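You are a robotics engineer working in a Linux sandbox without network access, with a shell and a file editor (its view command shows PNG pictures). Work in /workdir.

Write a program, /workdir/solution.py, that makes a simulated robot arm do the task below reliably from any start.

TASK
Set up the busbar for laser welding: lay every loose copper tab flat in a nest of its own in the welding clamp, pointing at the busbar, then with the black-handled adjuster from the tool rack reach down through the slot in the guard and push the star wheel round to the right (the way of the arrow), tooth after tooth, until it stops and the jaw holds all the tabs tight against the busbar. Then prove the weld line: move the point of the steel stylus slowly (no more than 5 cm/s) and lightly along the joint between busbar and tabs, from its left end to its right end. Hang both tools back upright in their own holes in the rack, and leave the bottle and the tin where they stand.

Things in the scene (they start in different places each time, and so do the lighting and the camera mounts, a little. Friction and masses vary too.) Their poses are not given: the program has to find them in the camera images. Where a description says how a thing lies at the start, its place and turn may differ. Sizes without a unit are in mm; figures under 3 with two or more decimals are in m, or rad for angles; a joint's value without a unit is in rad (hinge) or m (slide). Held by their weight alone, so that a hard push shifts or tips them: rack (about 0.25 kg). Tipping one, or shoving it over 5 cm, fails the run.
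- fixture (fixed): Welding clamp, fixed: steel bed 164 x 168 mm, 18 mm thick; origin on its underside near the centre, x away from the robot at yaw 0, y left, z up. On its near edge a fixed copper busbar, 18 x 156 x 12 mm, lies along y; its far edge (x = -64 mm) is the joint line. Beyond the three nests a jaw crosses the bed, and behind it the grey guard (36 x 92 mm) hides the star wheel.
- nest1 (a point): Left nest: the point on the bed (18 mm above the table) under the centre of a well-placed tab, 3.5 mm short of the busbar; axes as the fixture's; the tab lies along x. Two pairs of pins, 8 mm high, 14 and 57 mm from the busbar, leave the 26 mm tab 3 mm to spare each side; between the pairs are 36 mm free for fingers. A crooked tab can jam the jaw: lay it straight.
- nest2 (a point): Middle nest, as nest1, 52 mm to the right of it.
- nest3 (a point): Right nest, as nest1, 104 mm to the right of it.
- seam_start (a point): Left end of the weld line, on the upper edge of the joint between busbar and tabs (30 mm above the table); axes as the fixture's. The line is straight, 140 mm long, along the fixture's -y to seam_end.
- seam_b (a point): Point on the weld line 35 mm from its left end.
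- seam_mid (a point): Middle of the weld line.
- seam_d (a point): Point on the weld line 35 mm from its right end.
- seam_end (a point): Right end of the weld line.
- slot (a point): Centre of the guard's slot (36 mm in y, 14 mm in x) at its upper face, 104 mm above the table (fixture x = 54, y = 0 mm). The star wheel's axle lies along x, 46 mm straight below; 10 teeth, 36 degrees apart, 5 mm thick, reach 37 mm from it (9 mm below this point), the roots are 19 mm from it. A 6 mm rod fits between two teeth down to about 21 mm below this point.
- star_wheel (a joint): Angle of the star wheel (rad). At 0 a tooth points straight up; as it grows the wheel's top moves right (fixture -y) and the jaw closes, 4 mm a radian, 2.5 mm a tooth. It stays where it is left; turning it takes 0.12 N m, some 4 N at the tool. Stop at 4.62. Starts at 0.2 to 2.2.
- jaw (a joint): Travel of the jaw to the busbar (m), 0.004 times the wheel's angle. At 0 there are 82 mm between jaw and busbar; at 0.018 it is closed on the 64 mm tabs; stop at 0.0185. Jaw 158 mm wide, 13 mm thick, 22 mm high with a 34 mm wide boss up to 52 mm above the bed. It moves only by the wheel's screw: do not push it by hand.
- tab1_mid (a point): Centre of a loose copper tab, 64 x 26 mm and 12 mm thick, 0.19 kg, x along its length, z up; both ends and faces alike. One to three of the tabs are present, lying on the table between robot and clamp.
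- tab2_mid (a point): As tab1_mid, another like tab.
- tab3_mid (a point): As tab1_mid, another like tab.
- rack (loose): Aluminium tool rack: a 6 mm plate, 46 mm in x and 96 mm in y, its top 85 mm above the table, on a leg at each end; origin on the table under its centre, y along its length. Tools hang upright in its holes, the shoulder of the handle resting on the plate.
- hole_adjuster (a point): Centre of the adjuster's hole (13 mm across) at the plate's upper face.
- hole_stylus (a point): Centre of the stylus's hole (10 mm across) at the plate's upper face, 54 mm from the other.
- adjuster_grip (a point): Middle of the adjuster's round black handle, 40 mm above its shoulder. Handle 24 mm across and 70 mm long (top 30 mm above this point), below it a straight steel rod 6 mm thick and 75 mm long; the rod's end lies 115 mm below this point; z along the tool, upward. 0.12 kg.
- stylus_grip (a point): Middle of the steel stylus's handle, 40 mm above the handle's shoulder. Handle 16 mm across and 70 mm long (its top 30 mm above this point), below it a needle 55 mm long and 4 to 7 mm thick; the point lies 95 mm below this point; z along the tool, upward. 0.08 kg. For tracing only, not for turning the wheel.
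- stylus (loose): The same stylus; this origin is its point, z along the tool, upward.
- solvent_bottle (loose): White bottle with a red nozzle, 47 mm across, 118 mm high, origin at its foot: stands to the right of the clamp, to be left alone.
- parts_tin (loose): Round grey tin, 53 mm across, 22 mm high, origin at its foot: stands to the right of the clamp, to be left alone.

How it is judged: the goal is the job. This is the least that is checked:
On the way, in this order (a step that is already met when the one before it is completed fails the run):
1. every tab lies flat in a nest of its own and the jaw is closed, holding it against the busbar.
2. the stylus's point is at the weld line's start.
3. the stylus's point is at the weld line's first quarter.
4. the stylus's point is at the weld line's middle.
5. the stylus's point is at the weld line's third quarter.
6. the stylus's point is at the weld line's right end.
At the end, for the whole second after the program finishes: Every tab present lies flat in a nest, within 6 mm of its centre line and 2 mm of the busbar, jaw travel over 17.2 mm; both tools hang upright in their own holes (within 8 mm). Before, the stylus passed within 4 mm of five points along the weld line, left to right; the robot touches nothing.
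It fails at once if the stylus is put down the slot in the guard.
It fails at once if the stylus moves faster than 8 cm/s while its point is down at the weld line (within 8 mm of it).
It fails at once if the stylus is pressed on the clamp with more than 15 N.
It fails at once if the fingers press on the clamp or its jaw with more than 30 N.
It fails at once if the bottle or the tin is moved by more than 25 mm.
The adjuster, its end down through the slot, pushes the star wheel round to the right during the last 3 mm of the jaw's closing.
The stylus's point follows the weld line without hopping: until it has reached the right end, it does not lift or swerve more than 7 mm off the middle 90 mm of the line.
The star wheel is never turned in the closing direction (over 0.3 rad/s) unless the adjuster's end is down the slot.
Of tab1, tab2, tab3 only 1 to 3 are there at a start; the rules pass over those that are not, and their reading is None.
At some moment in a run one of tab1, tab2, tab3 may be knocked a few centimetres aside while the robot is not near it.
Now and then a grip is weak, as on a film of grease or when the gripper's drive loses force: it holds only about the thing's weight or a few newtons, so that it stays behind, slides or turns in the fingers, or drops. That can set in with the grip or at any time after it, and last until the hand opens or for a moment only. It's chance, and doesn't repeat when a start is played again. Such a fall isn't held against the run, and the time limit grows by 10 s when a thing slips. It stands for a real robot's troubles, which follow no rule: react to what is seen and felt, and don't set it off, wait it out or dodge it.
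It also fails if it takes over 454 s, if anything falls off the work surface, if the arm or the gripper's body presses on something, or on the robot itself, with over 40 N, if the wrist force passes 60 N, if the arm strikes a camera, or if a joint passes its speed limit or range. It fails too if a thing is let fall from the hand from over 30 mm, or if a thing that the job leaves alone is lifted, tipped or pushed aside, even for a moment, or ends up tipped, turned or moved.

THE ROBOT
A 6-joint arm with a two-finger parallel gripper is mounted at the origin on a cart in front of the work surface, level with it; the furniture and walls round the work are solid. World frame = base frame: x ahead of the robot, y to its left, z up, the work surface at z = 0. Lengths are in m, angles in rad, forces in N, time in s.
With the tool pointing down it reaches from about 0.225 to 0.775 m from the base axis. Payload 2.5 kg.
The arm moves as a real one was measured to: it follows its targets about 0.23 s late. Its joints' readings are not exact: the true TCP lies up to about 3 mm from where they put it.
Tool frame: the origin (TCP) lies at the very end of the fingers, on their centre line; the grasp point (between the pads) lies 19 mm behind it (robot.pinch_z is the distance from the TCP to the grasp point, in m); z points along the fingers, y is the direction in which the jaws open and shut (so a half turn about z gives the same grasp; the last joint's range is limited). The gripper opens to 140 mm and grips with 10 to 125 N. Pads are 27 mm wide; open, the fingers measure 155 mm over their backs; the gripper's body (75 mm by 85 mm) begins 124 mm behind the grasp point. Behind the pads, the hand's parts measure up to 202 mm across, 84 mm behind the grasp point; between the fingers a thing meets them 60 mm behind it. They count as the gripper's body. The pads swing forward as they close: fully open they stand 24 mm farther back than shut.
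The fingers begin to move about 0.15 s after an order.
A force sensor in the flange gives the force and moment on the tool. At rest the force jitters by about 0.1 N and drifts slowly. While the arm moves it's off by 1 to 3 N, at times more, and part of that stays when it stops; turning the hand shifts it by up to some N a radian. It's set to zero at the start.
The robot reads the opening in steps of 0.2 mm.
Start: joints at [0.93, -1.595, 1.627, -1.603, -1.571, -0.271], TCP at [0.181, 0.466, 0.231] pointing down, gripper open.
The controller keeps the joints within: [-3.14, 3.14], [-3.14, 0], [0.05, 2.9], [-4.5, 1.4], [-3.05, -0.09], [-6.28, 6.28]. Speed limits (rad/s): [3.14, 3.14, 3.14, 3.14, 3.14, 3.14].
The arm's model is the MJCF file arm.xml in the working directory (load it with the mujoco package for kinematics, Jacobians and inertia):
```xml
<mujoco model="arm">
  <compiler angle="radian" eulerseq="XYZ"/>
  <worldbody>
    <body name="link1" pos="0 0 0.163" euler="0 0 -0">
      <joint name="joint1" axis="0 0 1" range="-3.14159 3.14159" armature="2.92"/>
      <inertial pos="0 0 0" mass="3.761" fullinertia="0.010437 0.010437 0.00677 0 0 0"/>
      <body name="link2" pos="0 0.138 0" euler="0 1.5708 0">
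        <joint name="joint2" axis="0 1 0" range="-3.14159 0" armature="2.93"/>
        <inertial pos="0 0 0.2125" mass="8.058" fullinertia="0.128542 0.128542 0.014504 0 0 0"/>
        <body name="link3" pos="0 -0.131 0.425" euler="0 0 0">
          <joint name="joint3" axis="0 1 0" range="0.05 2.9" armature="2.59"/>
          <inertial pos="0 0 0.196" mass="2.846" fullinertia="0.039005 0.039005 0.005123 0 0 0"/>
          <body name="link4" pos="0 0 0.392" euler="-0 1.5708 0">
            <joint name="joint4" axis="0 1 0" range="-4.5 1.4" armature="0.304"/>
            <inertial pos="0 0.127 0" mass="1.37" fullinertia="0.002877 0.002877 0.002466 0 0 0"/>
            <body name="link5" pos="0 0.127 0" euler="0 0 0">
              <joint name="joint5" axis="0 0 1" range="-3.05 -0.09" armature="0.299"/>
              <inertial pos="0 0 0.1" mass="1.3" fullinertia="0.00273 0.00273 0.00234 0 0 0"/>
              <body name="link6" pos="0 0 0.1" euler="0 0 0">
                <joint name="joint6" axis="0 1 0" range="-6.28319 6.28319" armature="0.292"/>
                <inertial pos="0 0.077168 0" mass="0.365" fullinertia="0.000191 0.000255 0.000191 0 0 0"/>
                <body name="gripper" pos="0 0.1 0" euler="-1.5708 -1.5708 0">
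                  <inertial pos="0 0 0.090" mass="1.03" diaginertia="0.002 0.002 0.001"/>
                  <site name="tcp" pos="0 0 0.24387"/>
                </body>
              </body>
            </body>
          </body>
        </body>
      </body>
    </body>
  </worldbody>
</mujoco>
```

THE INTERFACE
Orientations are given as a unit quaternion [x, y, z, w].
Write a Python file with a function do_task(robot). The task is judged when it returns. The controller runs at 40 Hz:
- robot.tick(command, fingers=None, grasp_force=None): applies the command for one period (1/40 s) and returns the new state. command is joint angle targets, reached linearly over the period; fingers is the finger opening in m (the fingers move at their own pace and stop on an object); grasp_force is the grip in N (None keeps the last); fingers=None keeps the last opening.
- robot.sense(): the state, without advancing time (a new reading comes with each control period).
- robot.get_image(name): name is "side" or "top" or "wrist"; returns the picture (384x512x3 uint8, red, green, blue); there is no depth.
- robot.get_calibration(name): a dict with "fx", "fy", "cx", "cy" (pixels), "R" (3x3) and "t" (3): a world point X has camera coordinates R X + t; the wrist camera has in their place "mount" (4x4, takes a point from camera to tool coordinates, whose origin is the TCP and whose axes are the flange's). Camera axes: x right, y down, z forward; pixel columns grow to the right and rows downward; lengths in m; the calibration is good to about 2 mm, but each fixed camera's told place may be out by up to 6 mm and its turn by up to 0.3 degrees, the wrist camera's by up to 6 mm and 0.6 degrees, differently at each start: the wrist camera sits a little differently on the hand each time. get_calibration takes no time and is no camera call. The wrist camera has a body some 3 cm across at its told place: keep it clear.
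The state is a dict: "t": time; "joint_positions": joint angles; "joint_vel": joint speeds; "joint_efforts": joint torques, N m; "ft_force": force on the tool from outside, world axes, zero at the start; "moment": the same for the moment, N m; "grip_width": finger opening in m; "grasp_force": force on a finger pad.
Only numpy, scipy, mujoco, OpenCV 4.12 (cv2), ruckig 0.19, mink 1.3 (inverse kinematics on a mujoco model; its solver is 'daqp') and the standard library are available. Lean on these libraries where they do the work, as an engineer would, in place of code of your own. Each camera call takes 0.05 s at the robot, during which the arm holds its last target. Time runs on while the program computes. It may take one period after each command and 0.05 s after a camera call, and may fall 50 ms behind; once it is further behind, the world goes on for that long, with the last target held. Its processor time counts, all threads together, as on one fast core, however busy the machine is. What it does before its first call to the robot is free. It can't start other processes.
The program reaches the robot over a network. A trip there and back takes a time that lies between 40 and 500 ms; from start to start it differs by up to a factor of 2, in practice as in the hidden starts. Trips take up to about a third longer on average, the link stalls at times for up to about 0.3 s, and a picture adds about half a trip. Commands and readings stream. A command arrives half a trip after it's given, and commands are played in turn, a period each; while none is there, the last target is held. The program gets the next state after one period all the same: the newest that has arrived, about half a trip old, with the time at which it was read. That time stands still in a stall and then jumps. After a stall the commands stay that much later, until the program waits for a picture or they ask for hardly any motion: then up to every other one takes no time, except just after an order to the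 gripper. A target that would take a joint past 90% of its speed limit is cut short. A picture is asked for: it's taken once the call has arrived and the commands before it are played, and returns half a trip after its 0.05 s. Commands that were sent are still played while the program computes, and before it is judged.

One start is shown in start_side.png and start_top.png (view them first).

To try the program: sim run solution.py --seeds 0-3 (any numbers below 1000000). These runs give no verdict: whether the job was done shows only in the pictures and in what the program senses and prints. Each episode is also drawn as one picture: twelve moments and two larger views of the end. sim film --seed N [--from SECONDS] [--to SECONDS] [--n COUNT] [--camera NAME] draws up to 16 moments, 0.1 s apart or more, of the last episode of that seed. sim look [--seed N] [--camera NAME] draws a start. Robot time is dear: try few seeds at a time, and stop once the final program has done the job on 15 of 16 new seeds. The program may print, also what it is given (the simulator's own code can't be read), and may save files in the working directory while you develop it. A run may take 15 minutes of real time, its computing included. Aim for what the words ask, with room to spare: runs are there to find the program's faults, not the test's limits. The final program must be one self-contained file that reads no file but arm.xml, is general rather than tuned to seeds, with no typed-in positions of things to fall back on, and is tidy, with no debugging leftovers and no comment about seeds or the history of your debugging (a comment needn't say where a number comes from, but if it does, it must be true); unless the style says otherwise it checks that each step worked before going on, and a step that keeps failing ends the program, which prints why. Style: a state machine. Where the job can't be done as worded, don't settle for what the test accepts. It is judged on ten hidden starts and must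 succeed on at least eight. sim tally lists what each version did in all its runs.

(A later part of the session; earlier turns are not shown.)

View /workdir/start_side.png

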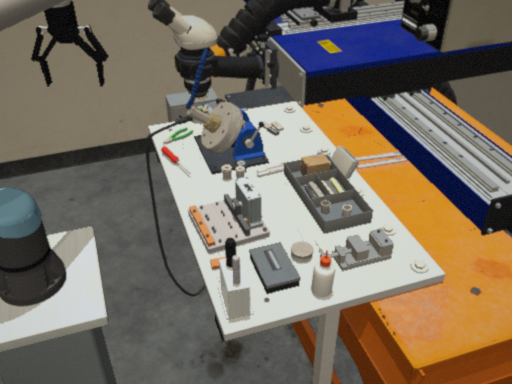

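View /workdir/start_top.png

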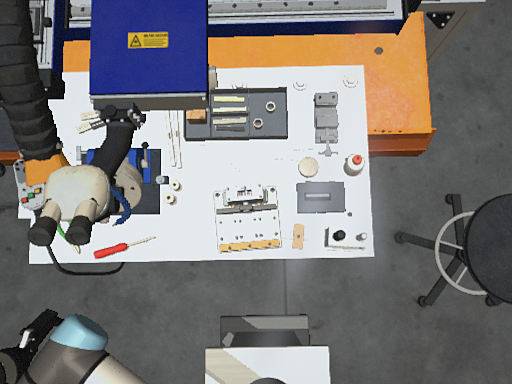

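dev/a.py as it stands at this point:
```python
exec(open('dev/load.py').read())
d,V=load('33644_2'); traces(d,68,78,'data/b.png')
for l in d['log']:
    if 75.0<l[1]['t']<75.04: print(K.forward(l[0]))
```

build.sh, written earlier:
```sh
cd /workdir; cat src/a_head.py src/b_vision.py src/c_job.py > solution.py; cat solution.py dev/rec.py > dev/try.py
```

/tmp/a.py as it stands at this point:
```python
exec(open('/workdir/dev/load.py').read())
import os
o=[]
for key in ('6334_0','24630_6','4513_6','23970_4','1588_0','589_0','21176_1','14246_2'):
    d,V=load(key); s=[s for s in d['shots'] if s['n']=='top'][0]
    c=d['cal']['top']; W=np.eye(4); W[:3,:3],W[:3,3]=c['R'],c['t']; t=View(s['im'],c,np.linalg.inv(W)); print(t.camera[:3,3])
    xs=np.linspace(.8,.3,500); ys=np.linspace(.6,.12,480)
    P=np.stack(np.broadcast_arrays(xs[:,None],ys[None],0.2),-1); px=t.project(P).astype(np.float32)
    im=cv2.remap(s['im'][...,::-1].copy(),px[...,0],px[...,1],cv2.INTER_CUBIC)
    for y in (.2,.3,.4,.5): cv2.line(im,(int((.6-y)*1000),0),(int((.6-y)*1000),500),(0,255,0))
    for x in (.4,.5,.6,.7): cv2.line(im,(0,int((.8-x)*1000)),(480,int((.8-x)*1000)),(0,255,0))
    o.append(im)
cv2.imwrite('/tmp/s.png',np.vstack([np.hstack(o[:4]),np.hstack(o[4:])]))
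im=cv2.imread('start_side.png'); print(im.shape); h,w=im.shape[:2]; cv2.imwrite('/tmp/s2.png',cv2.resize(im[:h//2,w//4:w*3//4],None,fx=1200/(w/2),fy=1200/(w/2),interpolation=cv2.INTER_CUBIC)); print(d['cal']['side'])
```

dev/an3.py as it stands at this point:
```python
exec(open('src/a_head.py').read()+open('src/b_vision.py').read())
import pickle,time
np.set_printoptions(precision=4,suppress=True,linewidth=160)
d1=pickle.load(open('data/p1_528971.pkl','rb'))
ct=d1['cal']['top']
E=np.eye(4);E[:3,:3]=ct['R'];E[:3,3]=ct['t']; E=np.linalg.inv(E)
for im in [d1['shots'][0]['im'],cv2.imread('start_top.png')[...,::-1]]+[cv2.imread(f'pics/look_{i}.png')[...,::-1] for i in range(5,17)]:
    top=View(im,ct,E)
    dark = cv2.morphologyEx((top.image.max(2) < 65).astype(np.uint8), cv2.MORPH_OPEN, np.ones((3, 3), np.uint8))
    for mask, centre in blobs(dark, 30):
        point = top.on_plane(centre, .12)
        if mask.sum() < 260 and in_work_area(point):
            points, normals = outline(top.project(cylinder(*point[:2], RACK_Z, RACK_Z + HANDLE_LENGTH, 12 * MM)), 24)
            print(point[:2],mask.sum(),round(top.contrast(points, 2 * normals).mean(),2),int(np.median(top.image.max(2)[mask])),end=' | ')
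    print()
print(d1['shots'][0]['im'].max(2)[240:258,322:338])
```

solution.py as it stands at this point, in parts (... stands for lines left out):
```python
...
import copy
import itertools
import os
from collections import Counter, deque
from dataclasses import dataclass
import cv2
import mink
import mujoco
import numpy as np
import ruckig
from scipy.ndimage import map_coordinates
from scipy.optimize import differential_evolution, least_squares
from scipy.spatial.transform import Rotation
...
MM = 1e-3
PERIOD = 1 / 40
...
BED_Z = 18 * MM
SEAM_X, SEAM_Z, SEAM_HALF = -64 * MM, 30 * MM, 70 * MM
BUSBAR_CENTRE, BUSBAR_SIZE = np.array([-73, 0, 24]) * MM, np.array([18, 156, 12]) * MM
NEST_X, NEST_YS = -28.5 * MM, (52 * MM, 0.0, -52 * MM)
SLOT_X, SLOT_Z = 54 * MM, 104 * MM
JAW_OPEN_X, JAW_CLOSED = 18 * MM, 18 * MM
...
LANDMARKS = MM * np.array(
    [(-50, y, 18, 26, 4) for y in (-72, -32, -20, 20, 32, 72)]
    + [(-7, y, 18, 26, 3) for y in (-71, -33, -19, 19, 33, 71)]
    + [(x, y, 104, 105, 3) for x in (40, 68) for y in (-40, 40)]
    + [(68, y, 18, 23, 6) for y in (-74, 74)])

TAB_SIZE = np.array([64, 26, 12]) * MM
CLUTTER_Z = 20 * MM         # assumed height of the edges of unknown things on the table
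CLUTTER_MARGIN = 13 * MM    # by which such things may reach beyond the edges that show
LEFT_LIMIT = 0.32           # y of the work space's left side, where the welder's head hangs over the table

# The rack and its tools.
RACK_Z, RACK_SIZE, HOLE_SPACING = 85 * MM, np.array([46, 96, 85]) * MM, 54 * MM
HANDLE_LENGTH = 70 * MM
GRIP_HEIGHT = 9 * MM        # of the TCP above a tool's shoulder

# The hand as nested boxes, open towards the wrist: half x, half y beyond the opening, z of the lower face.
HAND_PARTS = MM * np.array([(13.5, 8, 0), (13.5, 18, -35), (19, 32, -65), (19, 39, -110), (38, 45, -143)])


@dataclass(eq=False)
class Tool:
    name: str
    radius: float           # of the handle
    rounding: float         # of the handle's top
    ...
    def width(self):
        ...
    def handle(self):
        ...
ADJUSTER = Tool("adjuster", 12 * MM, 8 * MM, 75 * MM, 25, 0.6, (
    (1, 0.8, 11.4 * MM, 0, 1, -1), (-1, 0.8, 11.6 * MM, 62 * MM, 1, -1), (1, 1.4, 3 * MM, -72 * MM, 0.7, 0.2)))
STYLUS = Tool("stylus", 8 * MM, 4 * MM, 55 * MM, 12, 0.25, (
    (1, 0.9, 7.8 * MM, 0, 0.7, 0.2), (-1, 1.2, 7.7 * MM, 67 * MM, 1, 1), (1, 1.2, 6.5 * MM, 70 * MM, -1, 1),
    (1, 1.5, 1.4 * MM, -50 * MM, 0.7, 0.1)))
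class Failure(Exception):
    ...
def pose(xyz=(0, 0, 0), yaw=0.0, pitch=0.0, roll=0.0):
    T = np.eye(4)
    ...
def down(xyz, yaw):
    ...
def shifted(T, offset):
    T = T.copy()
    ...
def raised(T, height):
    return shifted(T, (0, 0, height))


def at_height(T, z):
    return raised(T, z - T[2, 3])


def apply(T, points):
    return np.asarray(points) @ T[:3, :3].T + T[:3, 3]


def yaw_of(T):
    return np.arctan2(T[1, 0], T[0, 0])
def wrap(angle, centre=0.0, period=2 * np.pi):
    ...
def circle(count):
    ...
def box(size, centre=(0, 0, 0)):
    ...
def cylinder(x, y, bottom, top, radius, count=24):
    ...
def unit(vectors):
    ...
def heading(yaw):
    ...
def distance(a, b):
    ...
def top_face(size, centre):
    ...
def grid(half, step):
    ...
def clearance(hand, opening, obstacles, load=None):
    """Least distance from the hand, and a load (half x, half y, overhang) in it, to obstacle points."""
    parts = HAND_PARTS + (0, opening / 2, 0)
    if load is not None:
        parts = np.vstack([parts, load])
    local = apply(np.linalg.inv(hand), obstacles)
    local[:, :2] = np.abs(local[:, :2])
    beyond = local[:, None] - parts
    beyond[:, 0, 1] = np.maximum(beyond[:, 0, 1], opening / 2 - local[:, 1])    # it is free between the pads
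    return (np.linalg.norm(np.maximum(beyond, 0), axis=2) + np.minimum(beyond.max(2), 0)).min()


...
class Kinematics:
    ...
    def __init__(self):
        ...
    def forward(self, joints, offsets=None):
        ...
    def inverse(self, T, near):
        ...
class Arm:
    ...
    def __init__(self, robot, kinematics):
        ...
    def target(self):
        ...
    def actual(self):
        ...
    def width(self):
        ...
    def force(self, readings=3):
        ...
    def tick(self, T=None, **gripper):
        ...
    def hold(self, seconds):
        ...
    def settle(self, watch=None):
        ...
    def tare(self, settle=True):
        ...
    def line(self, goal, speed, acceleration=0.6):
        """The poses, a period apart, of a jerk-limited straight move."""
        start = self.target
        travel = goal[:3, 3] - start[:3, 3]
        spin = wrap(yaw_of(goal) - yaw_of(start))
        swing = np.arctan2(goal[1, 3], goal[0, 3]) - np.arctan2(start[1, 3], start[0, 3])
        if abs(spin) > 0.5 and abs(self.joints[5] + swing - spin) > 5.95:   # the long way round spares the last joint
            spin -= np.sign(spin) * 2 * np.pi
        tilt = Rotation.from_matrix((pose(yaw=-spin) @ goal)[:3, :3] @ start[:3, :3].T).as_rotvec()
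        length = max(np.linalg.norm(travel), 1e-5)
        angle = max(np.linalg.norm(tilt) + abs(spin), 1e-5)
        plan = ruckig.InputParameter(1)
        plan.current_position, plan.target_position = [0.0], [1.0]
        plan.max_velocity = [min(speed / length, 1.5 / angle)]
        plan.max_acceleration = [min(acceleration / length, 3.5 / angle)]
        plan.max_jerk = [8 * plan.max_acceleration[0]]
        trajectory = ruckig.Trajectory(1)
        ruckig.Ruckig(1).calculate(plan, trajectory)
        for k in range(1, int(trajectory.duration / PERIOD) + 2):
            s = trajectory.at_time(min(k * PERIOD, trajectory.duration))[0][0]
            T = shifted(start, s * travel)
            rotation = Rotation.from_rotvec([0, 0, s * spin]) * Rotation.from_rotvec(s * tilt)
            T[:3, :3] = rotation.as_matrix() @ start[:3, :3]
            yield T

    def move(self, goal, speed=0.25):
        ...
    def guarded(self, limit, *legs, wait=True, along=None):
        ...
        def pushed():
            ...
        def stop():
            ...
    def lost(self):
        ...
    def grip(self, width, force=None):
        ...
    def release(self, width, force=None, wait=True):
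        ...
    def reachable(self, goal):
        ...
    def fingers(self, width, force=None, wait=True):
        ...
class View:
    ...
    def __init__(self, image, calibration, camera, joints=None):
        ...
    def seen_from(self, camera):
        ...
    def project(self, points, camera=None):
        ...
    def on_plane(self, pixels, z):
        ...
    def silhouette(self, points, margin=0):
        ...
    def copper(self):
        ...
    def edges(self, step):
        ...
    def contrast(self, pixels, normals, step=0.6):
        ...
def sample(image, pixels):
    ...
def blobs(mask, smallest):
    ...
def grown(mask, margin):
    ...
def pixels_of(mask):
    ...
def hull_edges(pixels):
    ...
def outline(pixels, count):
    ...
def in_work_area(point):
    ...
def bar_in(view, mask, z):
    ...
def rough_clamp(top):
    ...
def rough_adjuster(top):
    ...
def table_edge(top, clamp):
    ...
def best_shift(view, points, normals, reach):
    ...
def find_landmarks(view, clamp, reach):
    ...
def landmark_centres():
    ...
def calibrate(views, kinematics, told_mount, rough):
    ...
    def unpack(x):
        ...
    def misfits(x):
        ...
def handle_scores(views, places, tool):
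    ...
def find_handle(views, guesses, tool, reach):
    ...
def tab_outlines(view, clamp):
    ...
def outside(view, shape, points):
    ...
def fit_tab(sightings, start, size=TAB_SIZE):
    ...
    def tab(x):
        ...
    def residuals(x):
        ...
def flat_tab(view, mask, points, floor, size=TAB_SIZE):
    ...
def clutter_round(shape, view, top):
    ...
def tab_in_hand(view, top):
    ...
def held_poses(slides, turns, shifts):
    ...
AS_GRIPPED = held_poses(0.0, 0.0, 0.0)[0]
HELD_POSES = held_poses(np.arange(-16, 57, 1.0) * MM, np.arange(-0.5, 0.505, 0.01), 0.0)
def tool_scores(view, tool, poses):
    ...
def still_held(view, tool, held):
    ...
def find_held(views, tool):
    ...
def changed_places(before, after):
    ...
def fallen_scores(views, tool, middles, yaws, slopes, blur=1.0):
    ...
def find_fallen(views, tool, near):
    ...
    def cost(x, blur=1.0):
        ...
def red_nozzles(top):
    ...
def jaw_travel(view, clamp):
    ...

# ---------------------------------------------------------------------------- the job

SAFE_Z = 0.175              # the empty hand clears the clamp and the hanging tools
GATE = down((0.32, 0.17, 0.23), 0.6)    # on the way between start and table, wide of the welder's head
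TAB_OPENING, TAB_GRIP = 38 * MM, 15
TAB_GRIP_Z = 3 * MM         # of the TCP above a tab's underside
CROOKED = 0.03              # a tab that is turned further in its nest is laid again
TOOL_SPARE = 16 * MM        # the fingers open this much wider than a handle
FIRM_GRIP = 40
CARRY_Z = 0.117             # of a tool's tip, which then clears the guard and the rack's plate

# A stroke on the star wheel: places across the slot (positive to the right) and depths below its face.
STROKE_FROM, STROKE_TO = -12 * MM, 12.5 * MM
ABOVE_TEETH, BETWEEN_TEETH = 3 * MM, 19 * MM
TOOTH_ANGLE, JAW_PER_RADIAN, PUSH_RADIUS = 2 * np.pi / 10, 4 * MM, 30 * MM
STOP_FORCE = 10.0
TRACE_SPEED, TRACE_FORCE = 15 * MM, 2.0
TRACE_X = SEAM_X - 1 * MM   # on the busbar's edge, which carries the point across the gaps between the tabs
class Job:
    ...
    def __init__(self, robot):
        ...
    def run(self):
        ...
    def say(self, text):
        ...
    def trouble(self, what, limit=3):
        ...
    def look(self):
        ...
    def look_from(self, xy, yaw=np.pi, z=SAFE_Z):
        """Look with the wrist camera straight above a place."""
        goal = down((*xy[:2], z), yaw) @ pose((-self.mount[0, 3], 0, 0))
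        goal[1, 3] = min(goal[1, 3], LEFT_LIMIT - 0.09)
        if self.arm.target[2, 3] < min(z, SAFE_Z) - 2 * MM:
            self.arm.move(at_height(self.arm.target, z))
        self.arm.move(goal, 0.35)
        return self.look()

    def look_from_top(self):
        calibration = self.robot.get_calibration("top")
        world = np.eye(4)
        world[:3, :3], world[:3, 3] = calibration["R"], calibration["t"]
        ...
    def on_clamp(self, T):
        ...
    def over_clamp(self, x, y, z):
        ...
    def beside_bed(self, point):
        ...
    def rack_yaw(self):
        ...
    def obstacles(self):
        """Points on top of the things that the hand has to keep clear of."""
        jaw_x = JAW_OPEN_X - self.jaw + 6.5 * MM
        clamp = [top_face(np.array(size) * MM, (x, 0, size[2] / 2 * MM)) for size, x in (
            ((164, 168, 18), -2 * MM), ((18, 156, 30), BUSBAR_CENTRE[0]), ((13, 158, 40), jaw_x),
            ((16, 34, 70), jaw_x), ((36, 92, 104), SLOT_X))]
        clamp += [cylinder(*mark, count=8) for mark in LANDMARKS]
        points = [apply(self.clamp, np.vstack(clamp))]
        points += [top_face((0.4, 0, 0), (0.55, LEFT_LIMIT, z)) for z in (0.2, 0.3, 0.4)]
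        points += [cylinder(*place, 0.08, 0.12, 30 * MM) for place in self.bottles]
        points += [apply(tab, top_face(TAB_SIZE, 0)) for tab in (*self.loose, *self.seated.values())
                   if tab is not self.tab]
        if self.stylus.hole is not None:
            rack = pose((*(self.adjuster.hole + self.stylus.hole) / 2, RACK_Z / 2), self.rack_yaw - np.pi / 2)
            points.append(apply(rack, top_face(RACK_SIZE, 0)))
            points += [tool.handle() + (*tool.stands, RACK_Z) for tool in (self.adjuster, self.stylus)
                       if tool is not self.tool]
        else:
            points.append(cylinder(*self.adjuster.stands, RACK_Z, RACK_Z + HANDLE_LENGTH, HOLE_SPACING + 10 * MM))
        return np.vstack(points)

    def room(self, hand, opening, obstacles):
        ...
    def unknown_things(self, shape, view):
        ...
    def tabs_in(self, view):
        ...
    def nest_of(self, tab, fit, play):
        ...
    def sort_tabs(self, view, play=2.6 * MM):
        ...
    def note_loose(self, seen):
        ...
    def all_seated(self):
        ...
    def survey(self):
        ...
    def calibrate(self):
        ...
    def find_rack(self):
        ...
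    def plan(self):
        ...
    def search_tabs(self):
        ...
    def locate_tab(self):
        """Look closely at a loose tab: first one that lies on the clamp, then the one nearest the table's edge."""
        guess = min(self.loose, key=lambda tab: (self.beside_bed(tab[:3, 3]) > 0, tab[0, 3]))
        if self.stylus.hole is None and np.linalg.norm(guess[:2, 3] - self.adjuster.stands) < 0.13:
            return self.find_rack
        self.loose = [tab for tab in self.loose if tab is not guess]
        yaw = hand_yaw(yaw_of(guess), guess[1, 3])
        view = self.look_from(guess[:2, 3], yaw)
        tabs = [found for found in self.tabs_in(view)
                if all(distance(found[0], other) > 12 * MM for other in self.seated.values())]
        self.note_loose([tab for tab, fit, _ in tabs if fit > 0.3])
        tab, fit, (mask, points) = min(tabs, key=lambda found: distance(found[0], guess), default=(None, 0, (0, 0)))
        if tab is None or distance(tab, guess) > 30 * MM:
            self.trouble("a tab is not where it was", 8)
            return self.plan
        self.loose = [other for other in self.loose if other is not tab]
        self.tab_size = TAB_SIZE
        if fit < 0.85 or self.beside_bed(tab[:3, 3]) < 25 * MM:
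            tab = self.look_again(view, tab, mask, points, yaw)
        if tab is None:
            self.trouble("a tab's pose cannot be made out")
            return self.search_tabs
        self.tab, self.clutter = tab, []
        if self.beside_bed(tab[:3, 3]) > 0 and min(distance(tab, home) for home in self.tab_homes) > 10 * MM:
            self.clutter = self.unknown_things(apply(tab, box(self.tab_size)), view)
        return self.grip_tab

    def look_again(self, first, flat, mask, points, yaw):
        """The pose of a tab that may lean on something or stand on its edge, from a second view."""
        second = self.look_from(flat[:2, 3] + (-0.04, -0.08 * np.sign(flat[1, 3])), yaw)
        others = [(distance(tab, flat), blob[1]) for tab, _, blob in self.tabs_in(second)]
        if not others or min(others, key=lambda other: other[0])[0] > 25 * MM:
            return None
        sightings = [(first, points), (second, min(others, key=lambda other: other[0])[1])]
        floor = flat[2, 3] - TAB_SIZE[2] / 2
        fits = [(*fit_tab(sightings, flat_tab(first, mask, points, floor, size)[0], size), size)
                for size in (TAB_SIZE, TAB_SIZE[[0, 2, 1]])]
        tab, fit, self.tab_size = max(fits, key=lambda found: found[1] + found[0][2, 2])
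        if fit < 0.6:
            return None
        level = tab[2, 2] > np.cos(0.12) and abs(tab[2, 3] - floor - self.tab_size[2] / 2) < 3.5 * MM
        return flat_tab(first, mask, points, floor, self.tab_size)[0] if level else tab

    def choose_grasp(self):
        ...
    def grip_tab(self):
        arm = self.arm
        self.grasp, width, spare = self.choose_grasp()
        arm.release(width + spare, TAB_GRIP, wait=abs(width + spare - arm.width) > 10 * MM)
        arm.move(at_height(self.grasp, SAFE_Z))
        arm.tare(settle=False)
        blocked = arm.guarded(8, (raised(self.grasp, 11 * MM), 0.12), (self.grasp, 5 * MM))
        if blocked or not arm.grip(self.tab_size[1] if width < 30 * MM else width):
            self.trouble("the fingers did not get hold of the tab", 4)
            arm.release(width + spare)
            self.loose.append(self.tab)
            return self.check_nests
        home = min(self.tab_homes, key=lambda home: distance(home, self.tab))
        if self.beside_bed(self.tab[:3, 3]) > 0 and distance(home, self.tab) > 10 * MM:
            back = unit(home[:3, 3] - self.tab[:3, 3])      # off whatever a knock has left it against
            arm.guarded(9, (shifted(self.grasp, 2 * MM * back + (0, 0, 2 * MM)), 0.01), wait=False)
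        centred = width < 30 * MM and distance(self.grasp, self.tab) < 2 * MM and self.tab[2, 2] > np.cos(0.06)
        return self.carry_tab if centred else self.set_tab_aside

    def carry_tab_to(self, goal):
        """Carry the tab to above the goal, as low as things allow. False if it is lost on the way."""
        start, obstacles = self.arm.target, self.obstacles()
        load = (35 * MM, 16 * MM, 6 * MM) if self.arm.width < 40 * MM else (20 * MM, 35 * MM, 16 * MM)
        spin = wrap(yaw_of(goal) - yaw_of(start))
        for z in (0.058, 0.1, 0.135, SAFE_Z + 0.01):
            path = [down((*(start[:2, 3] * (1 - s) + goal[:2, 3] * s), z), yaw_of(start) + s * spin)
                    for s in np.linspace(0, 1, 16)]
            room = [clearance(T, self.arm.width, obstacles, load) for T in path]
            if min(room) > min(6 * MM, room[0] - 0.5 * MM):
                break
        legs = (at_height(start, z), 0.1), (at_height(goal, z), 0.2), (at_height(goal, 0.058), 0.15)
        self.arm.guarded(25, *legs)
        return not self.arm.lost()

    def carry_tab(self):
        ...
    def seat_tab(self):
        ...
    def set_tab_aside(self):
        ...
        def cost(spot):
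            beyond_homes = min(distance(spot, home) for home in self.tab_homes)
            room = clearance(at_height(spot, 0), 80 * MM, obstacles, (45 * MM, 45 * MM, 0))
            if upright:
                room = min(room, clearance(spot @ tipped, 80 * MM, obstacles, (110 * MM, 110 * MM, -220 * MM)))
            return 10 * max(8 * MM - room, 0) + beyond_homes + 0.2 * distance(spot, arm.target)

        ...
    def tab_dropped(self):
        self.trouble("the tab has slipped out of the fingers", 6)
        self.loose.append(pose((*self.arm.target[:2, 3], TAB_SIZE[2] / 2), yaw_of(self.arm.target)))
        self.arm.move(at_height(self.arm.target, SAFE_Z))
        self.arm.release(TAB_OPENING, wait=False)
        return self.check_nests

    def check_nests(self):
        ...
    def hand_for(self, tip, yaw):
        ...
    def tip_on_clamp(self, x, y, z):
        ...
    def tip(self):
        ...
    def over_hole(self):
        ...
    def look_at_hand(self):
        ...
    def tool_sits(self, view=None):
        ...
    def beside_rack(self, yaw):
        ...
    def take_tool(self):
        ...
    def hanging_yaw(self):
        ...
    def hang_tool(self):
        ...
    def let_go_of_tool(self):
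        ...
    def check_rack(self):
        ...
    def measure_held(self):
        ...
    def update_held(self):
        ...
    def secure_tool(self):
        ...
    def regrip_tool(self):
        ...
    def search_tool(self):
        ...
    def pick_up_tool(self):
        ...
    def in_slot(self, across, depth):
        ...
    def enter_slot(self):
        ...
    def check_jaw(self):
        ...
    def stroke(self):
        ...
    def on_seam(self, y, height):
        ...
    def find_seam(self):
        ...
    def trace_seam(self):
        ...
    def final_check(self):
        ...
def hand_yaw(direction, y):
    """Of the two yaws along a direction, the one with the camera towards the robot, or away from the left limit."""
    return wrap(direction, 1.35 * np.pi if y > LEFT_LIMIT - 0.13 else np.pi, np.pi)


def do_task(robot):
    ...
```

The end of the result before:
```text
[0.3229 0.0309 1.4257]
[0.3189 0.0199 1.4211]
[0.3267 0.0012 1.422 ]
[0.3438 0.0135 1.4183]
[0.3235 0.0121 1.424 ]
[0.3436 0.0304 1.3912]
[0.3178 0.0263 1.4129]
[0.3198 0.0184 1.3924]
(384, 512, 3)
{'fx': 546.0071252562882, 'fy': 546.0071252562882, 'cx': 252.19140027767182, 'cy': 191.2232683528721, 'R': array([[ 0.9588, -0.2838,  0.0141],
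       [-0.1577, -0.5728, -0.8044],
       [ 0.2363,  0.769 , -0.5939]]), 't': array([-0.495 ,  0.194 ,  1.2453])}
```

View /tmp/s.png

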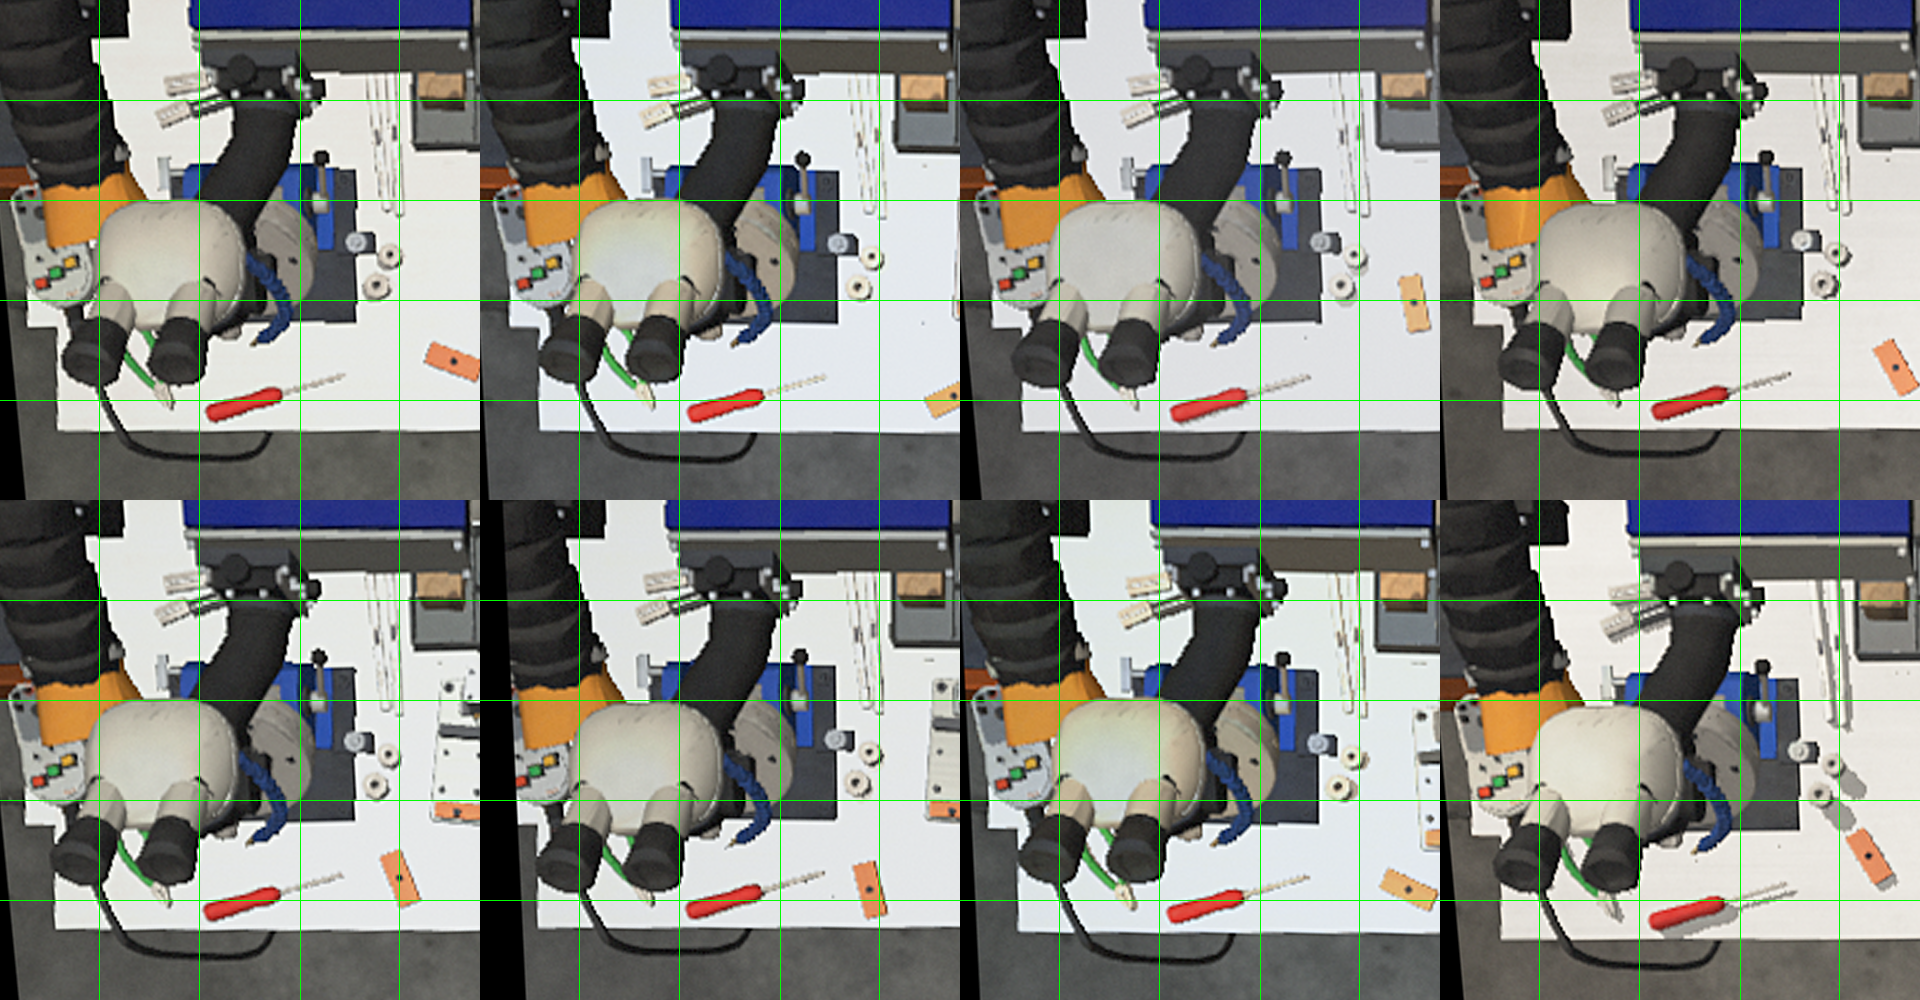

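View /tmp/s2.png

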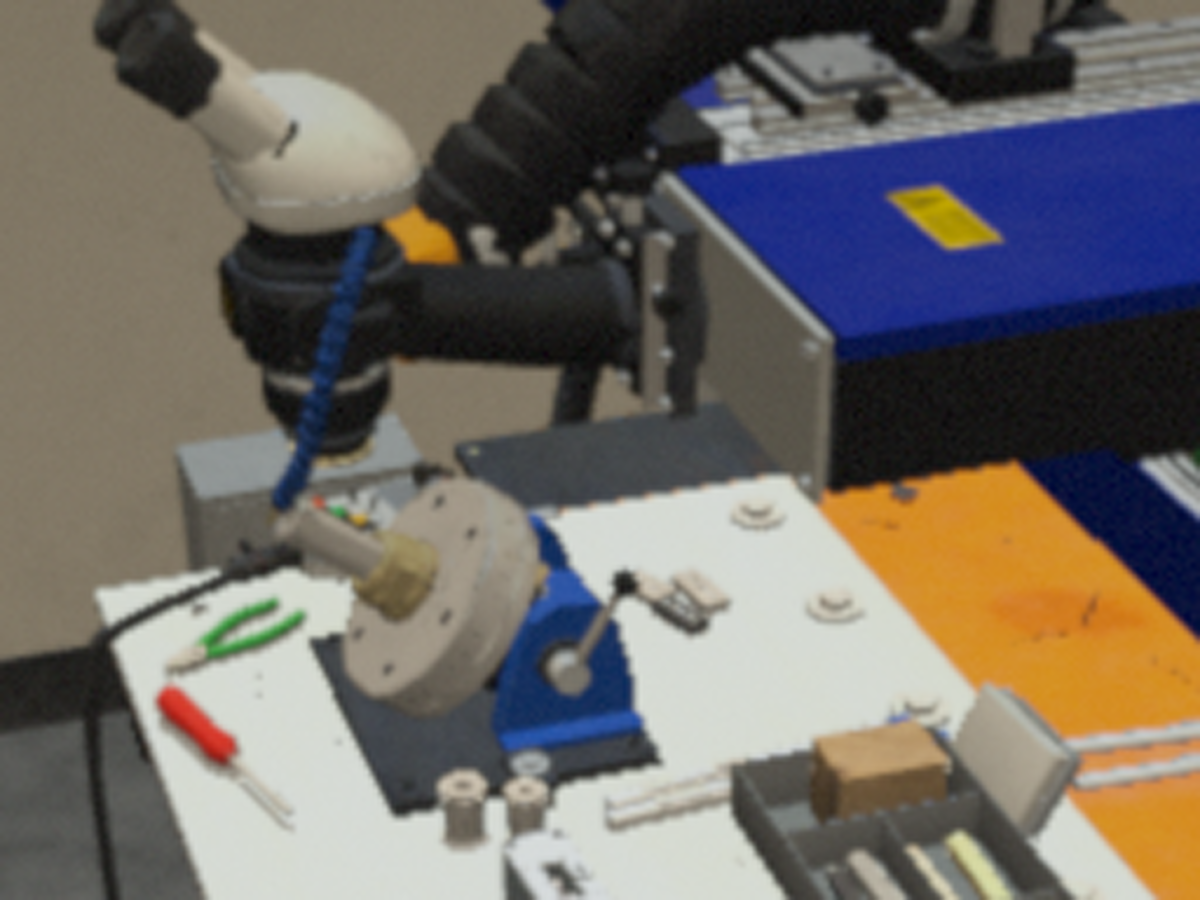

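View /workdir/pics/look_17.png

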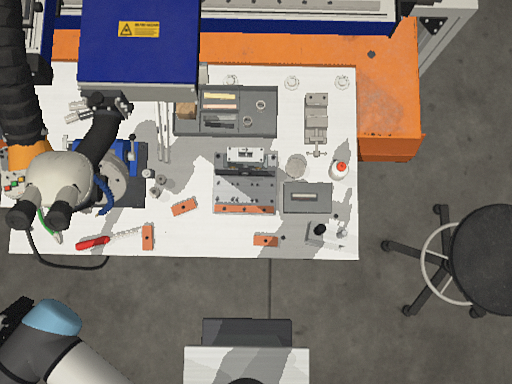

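```bash
cd /workdir && sim look --seed 101 --camera side; sim look --seed 101 --camera top; cat > /tmp/a.py <<'E'
exec(open('/workdir/dev/load.py').read())
d,V=load('6334_0')
def mk(n,f):
    c=d['cal'][n]; W=np.eye(4); W[:3,:3],W[:3,3]=c['R'],c['t']; return View(cv2.imread(f)[...,::-1],c,np.linalg.inv(W))
S=mk('side','/workdir/pics/look_18.png'); T=mk('top','/workdir/pics/look_19.png'); print(S.image.shape,S.camera[:3,3])
def crop(v,b,k):
    im=cv2.resize(v.image[b[1]:b[3],b[0]:b[2],::-1].astype(np.uint8),None,fx=k,fy=k,interpolation=cv2.INTER_CUBIC)
    for x in range(b[0],b[2],20): cv2.line(im,((x-b[0])*k,0),((x-b[0])*k,8),(0,255,0)); cv2.putText(im,str(x),((x-b[0])*k,20),0,.4,(0,255,0))
    for y in range(b[1],b[3],20): cv2.line(im,(0,(y-b[1])*k),(8,(y-b[1])*k),(0,255,0)); cv2.putText(im,str(y),(10,(y-b[1])*k+4),0,.4,(0,255,0))
    return im
cv2.imwrite('/tmp/s.png',np.hstack([crop(S,(120,0,320,200),5),crop(T,(0,60,200,260),5)]))
E
python3 /tmp/a.py
```

View /tmp/s.png

```text
picture: /workdir/pics/look_18.png
picture: /workdir/pics/look_19.png
(384, 512, 3) [ 0.2358 -0.9935  0.904 ]
```

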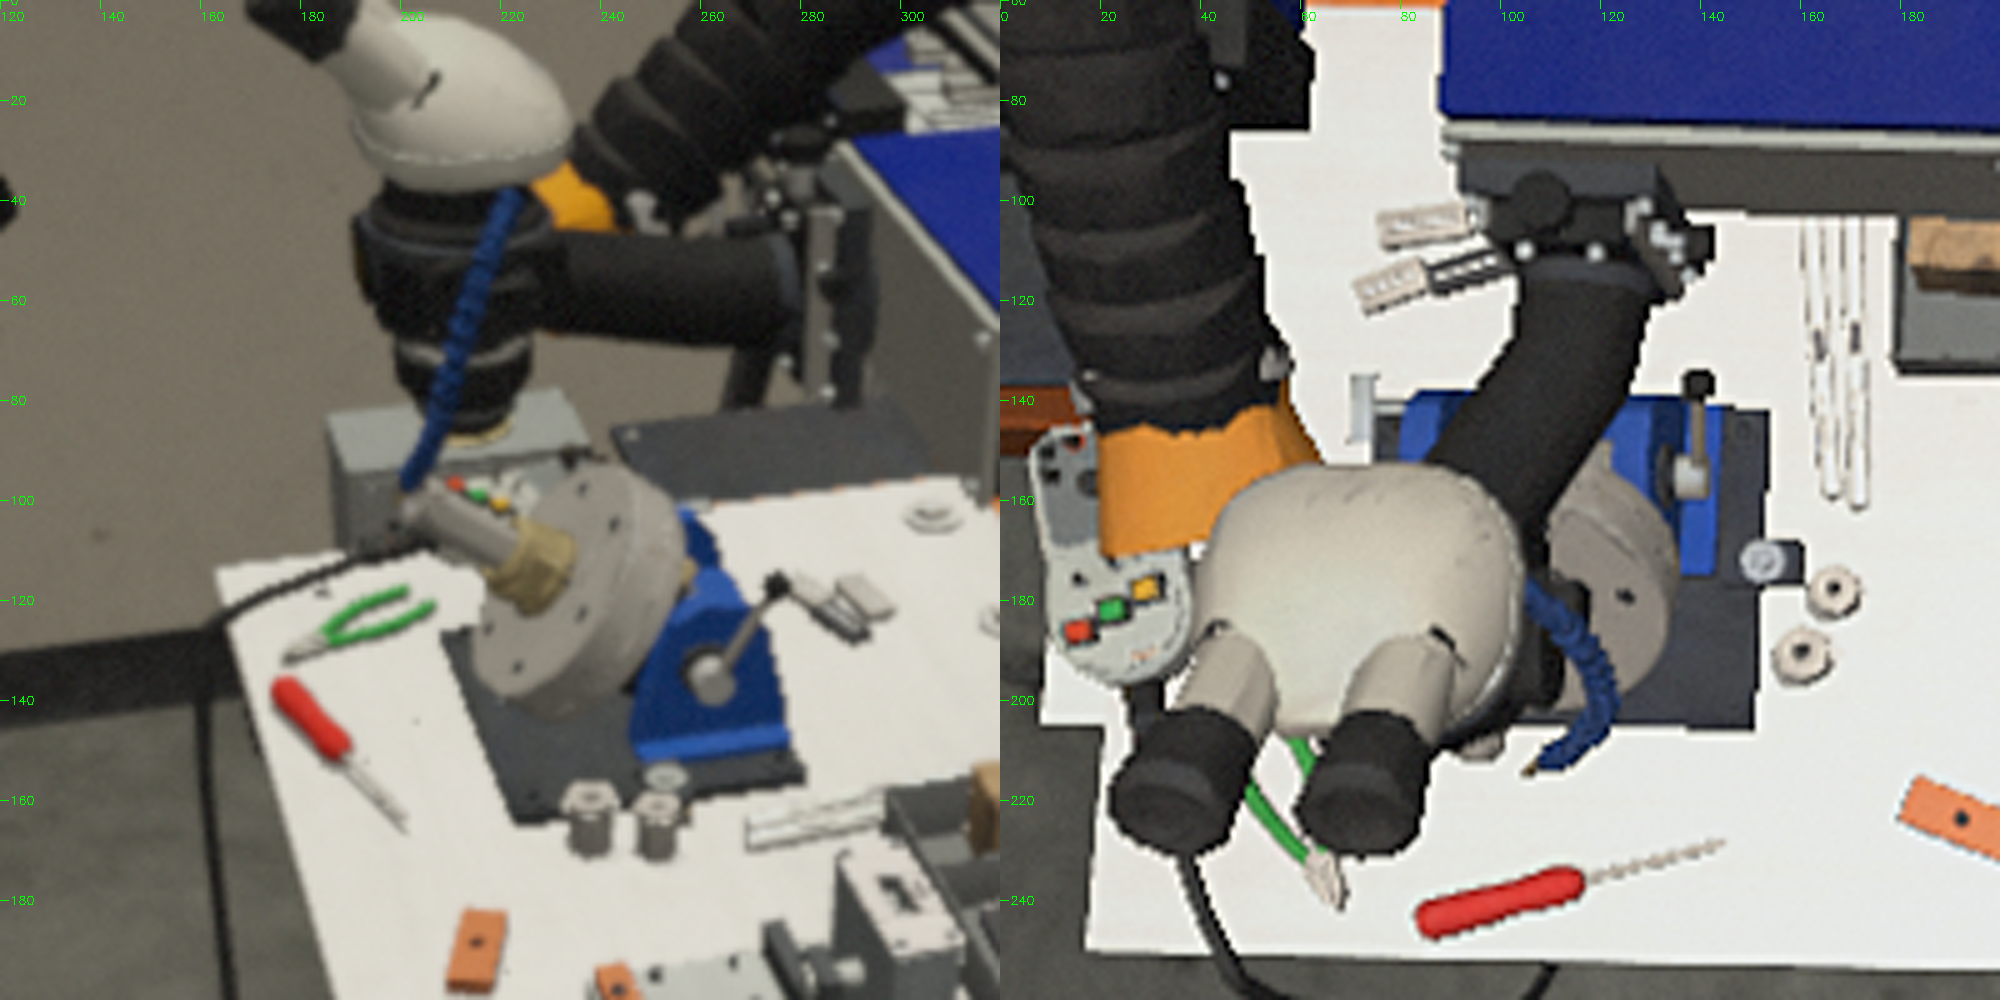

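```bash
cd /workdir && cat >> /tmp/a.py <<'E'
s=lambda x,y:np.array([120+x/5-.4,y/5-.4]); t=lambda x,y:np.array([(x-1000)/5-.4,60+y/5-.4])
def tri(a,b):
    r=least_squares(lambda p:np.r_[S.project(p)-a,T.project(p)-b],[.5,.3,.2]); return r.x.round(3),np.abs(r.fun).max().round(1)
hose_s=np.array([s(*p) for p in [(515,195),(490,260),(465,320),(445,390),(430,440),(410,485),(400,500)]])
hs=np.vstack([np.linspace(a,b,10) for a,b in zip(hose_s,hose_s[1:])])
for p in [(1535,598),(1570,625),(1590,660),(1603,700),(1590,735),(1555,758),(1528,770)]:
    print('hose',min((tri(a,t(*p)) for a in hs),key=lambda r:r[1]))
for n,a,b in [('notch',(430,88),(1443,640)),('eyepiece',(320,25),(1375,725)),('knob',(778,585),(1699,382)),('screwtip',(408,832),(1725,843)),('rimright',(540,150),(1520,560)),('pipe',(415,505),(1483,748)),('chuckscrew',(580,614),(1625,597)),('knob2',(822,135),(1543,200)),('plate corner',(515,822),(1752,728)),('cyl',(588,798),(1802,652)),('side knob',(830,290),(1700,240)),('handle',(335,745),(1572,885))]:
    print(n,tri(s(*a),t(*b)))
E
python3 /tmp/a.py
```

```text
(384, 512, 3) [ 0.2358 -0.9935  0.904 ]
hose (array([0.511, 0.31 , 0.349]), np.float64(0.2))
hose (array([0.502, 0.297, 0.34 ]), np.float64(0.1))
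hose (array([0.49 , 0.294, 0.317]), np.float64(0.2))
hose (array([0.478, 0.294, 0.285]), np.float64(0.2))
hose (array([0.469, 0.311, 0.236]), np.float64(0.1))
hose (array([0.462, 0.335, 0.2  ]), np.float64(0.0))
hose (array([0.458, 0.352, 0.18 ]), np.float64(0.0))
notch (array([0.481, 0.327, 0.416]), np.float64(1.0))
eyepiece (array([0.439, 0.341, 0.447]), np.float64(4.5))
knob (array([0.661, 0.293, 0.128]), np.float64(0.4))
screwtip (array([ 0.441,  0.291, -0.004]), np.float64(0.1))
rimright (array([0.523, 0.307, 0.387]), np.float64(2.2))
pipe (array([0.47 , 0.38 , 0.157]), np.float64(0.3))
chuckscrew (array([0.555, 0.329, 0.103]), np.float64(0.5))
knob2 (array([0.674, 0.309, 0.38 ]), np.float64(1.7))
plate corner (array([0.503, 0.279, 0.   ]), np.float64(0.4))
cyl (array([0.54 , 0.25 , 0.031]), np.float64(0.6))
side knob (array([0.673, 0.257, 0.32 ]), np.float64(1.3))
handle (array([0.414, 0.368, 0.011]), np.float64(0.7))
```

```bash
cd /workdir && python3 - <<'E'
exec(open('/tmp/sub.py').read())
sub('src/a_head.py',[
("""LEFT_LIMIT = 0.32           # y of the work space's left side, where the welder's head hangs over the table
""","""
# The welder is furniture that hangs over the table's left side. Its hose, microscope and chuck are kept clear of
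# as upright cylinders (x, y, bottom, top, radius), and to the left of TURN_LIMIT the hand does not turn.
KEEP_OUT = MM * np.array([
    (462, 335, 190, 210, 10), (469, 311, 220, 250, 10), (478, 294, 260, 300, 10), (495, 295, 300, 350, 12),
    (505, 368, 370, 420, 65), (437, 343, 430, 500, 22), (560, 370, 50, 150, 65), (670, 280, 280, 380, 30)])
TURN_LIMIT = 0.18
"""),
("""# The hand as nested boxes, open towards the wrist: half x, half y beyond the opening, z of the lower face.
HAND_PARTS = MM * np.array([(13.5, 8, 0), (13.5, 18, -35), (19, 32, -65), (19, 39, -110), (38, 45, -143)])
""","""# The hand as boxes that run on towards the wrist, which takes in its way down: half x, half y, z of the lower face.
FINGER_PARTS = MM * np.array([(13.5, 8, 0), (13.5, 18, -35), (19, 32, -65), (19, 39, -110)])     # when shut
BODY_PARTS = MM * np.array([(38, 45, -143), (45, 45, -235)])
FINGER_SWEEP = 0.34         # how far the fingers' boxes run on
"""),
("""    parts = HAND_PARTS + (0, opening / 2, 0)
    if load is not None:
        parts = np.vstack([parts, load])
""","""    parts = np.vstack([FINGER_PARTS + (0, opening / 2, 0), BODY_PARTS] + ([] if load is None else [load]))
"""),
("""    # it is free between the pads
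""","""    # it is free between the pads
    beyond[:, :len(FINGER_PARTS), 2] = np.maximum(beyond[:, :len(FINGER_PARTS), 2], -FINGER_SWEEP - local[:, 2:])
"""),
("""def apply(T, points):""","""def clear_of_welder(T):
    return shifted(T, (0, min(TURN_LIMIT - T[1, 3], 0), 0))


def route(start, goal):
    \"\"\"The stops on a level way to the goal, which leads straight towards the welder and away from it.\"\"\"
    return [clear_of_welder(T) for T in (start, goal) if T[1, 3] > TURN_LIMIT + 3 * MM] + [goal]


def apply(T, points):"""),
])
sub('src/c_job.py',[
("""        goal = down((*xy[:2], z), yaw) @ pose((-self.mount[0, 3], 0, 0))
        goal[1, 3] = min(goal[1, 3], LEFT_LIMIT - 0.09)
        if self.arm.target[2, 3] < min(z, SAFE_Z) - 2 * MM:
            self.arm.move(at_height(self.arm.target, z))
        self.arm.move(goal, 0.35)
        return self.look()
""","""        if self.arm.target[2, 3] < min(z, SAFE_Z) - 2 * MM:
            self.arm.move(at_height(self.arm.target, z))
        self.travel(clear_of_welder(down((*xy[:2], z), yaw) @ pose((-self.mount[0, 3], 0, 0))))
        return self.look()

    def travel(self, goal):
        for stop in route(self.arm.target, goal):
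            self.arm.move(stop, 0.35)
"""),
('"""Look with the wrist camera straight above a place."""','"""Look with the wrist camera straight above a place, or as near as the welder allows."""'),
("""        points += [top_face((0.4, 0, 0), (0.55, LEFT_LIMIT, z)) for z in (0.2, 0.3, 0.4)]
""","""        points += [cylinder(*zone) for zone in KEEP_OUT]
"""),
("""        yaw = hand_yaw(yaw_of(guess), guess[1, 3])
""","""        yaw = wrap(yaw_of(guess), np.pi, np.pi) if guess[1, 3] < TURN_LIMIT - 10 * MM else np.pi
"""),
("""        if self.beside_bed(tab[:3, 3]) > 0 and min(distance(tab, home) for home in self.tab_homes) > 10 * MM:
""","""        strayed = min(distance(tab, home) for home in self.tab_homes) > 10 * MM
        if self.beside_bed(tab[:3, 3]) > 0 and (strayed or self.troubles[NO_HOLD]):
"""),
("self.look_from(flat[:2, 3] + (-0.04, -0.08 * np.sign(flat[1, 3])), yaw)","self.look_from(first.camera[:2, 3] + (-0.04, -0.08 * np.sign(flat[1, 3])), yaw)"),
("""        arm.move(at_height(self.grasp, SAFE_Z))
        arm.tare(settle=False)
        blocked = arm.guarded(8, (raised(self.grasp, 11 * MM), 0.12), (self.grasp, 5 * MM))
        if blocked or not arm.grip(self.tab_size[1] if width < 30 * MM else width):
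            self.trouble("the fingers did not get hold of the tab", 4)
""","""        self.travel(at_height(self.grasp, SAFE_Z))
        arm.tare(settle=False)
        arm.guarded(8, (raised(self.grasp, 11 * MM), 0.12), (self.grasp, 5 * MM))
        blocked = arm.target[2, 3] > self.grasp[2, 3] + 3 * MM      # on something lower, the pads still reach the tab
        self.grasp = arm.target
        if blocked or not arm.grip(self.tab_size[1] if width < 30 * MM else width):
            self.trouble(NO_HOLD, 4)
"""),
("""CROOKED = 0.03 ""","""NO_HOLD = "the fingers did not get hold of the tab"
CROOKED = 0.03 """),
("""        spin = wrap(yaw_of(goal) - yaw_of(start))
        for z in (0.058, 0.1, 0.135, SAFE_Z + 0.01):
            path = [down((*(start[:2, 3] * (1 - s) + goal[:2, 3] * s), z), yaw_of(start) + s * spin)
                    for s in np.linspace(0, 1, 16)]
""","""        for z in (0.058, 0.1, 0.135, SAFE_Z + 0.01):
            stops = [at_height(T, z) for T in [start] + route(start, goal)]
            path = [down(a[:3, 3] * (1 - s) + b[:3, 3] * s, yaw_of(a) + s * wrap(yaw_of(b) - yaw_of(a)))
                    for a, b in zip(stops, stops[1:]) for s in np.linspace(0, 1, 16)]
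"""),
("""        legs = (at_height(start, z), 0.1), (at_height(goal, z), 0.2), (at_height(goal, 0.058), 0.15)
        self.arm.guarded(25, *legs)
""","""        self.arm.guarded(25, (stops[0], 0.1), *((stop, 0.2) for stop in stops[1:]), (at_height(goal, 0.058), 0.15))
"""),
("""            return 10 * max(8 * MM - room, 0) + beyond_homes + 0.2 * distance(spot, arm.target)
""","""            near_edge = max(self.edge + 70 * MM - spot[0, 3], 0)
            return 10 * max(8 * MM - room, 0) + beyond_homes + near_edge + 0.2 * distance(spot, arm.target)
"""),
("""        self.arm.release(TAB_OPENING, wait=False)
        return self.check_nests
""","""        self.arm.release(TAB_OPENING, wait=False)
        return self.check_nests if self.beside_bed(self.arm.target[:3, 3]) < 20 * MM else self.plan
"""),
("""the one with the camera towards the robot, or away from the left limit.\"\"\"
    return wrap(direction, 1.35 * np.pi if y > LEFT_LIMIT - 0.13 else np.pi, np.pi)""","""the one with the camera towards the robot, or away from the welder.\"\"\"
    return wrap(direction, 1.35 * np.pi if y > TURN_LIMIT else np.pi, np.pi)"""),
])
E
sh dev/build.sh; awk 'length>120' solution.py; grep -n "LEFT_LIMIT\|HAND_PARTS" solution.py
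cat > /tmp/a.py <<'E'
exec(open('/workdir/dev/load.py').read())
d,V=load('6334_0'); j=job(d); j.adjuster.stands,j.stylus.stands=d['holes']; j.clutter=[]; j.bottles=[]
for xy in ((.42,.265),(.44,.26),(.46,.24),(.42,.29),(.424,-.089),(.424,-.07)):
  for yaw in (0,.5,1,1.57,2.1,2.6):
    j.tab=pose((*xy,.006),yaw); h,w,s=j.choose_grasp(); print(xy,yaw,(h[:2,3]-xy).round(3),round(yaw_of(h)%6.283,2),w,s,'room %.1f'%(1e3*clearance(h,w+s,j.obstacles())))
E
python3 /tmp/a.py
```

```text
(0.42, 0.265) 0 [-0.009  0.   ] 3.14 0.026000000000000002 0.012 room 3.2
(0.42, 0.265) 0.5 [-0.016 -0.009] 3.64 0.026000000000000002 0.012 room 7.6
(0.42, 0.265) 1 [0. 0.] 4.14 0.026000000000000002 0.012 room 0.8
(0.42, 0.265) 1.57 [-0.    -0.009] 4.71 0.026000000000000002 0.012 room 1.4
(0.42, 0.265) 2.1 [ 0.005 -0.008] 5.24 0.026000000000000002 0.007 room -0.8
(0.42, 0.265) 2.6 [-0.015  0.009] 5.74 0.026000000000000002 0.012 room 2.7
(0.44, 0.26) 0 [-0.018  0.   ] 3.14 0.026000000000000002 0.012 room -2.7
(0.44, 0.26) 0.5 [-0.008 -0.004] 3.64 0.026000000000000002 0.012 room 3.7
(0.44, 0.26) 1 [-0.005 -0.008] 4.14 0.026000000000000002 0.012 room 3.2
(0.44, 0.26) 1.57 [-0.    -0.018] 4.71 0.026000000000000002 0.012 room -3.0
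(0.44, 0.26) 2.1 [ 0.009 -0.016] 5.24 0.026000000000000002 0.012 room -5.0
(0.44, 0.26) 2.6 [0. 0.] 4.17 0.064 0.012 room -6.3
(0.46, 0.24) 0 [-0.018  0.   ] 3.14 0.026000000000000002 0.012 room -1.0
(0.46, 0.24) 0.5 [-0.016 -0.009] 3.64 0.026000000000000002 0.012 room 4.7
(0.46, 0.24) 1 [-0.005 -0.008] 4.14 0.026000000000000002 0.012 room 9.2
(0.46, 0.24) 1.57 [-0.    -0.009] 4.71 0.026000000000000002 0.012 room 7.0
(0.46, 0.24) 2.1 [ 0.009 -0.016] 5.24 0.026000000000000002 0.012 room 0.5
(0.46, 0.24) 2.6 [0. 0.] 4.17 0.064 0.012 room 0.6
(0.42, 0.29) 0 [0. 0.] 3.14 0.026000000000000002 0.012 room -14.0
(0.42, 0.29) 0.5 [-0.016 -0.009] 3.64 0.026000000000000002 0.012 room -7.8
(0.42, 0.29) 1 [-0.01  -0.015] 4.14 0.026000000000000002 0.012 room -1.2
(0.42, 0.29) 1.57 [-0.    -0.018] 4.71 0.026000000000000002 0.012 room -6.0
(0.42, 0.29) 2.1 [ 0.009 -0.016] 5.24 0.026000000000000002 0.007 room -13.1
(0.42, 0.29) 2.6 [0. 0.] 5.74 0.026000000000000002 0.012 room -12.8
(0.424, -0.089) 0 [0. 0.] 1.57 0.064 0.012 room 19.3
(0.424, -0.089) 0.5 [0.008 0.004] 3.64 0.026000000000000002 0.007 room 2.6
(0.424, -0.089) 1 [0. 0.] 4.14 0.026000000000000002 0.012 room 6.7
(0.424, -0.089) 1.57 [0. 0.] 4.71 0.026000000000000002 0.012 room 19.3
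(0.424, -0.089) 2.1 [0. 0.] 2.1 0.026000000000000002 0.012 room 11.3
(0.424, -0.089) 2.6 [-0.015  0.009] 2.6 0.026000000000000002 0.012 room 7.4
(0.424, -0.07) 0 [0. 0.] 3.14 0.026000000000000002 0.012 room 14.3
(0.424, -0.07) 0.5 [0. 0.] 3.64 0.026000000000000002 0.012 room 13.8
(0.424, -0.07) 1 [0. 0.] 4.14 0.026000000000000002 0.012 room 23.1
(0.424, -0.07) 1.57 [0. 0.] 4.71 0.026000000000000002 0.012 room 38.3
(0.424, -0.07) 2.1 [0. 0.] 2.1 0.026000000000000002 0.012 room 27.7
(0.424, -0.07) 2.6 [0. 0.] 2.6 0.026000000000000002 0.012 room 12.5
```

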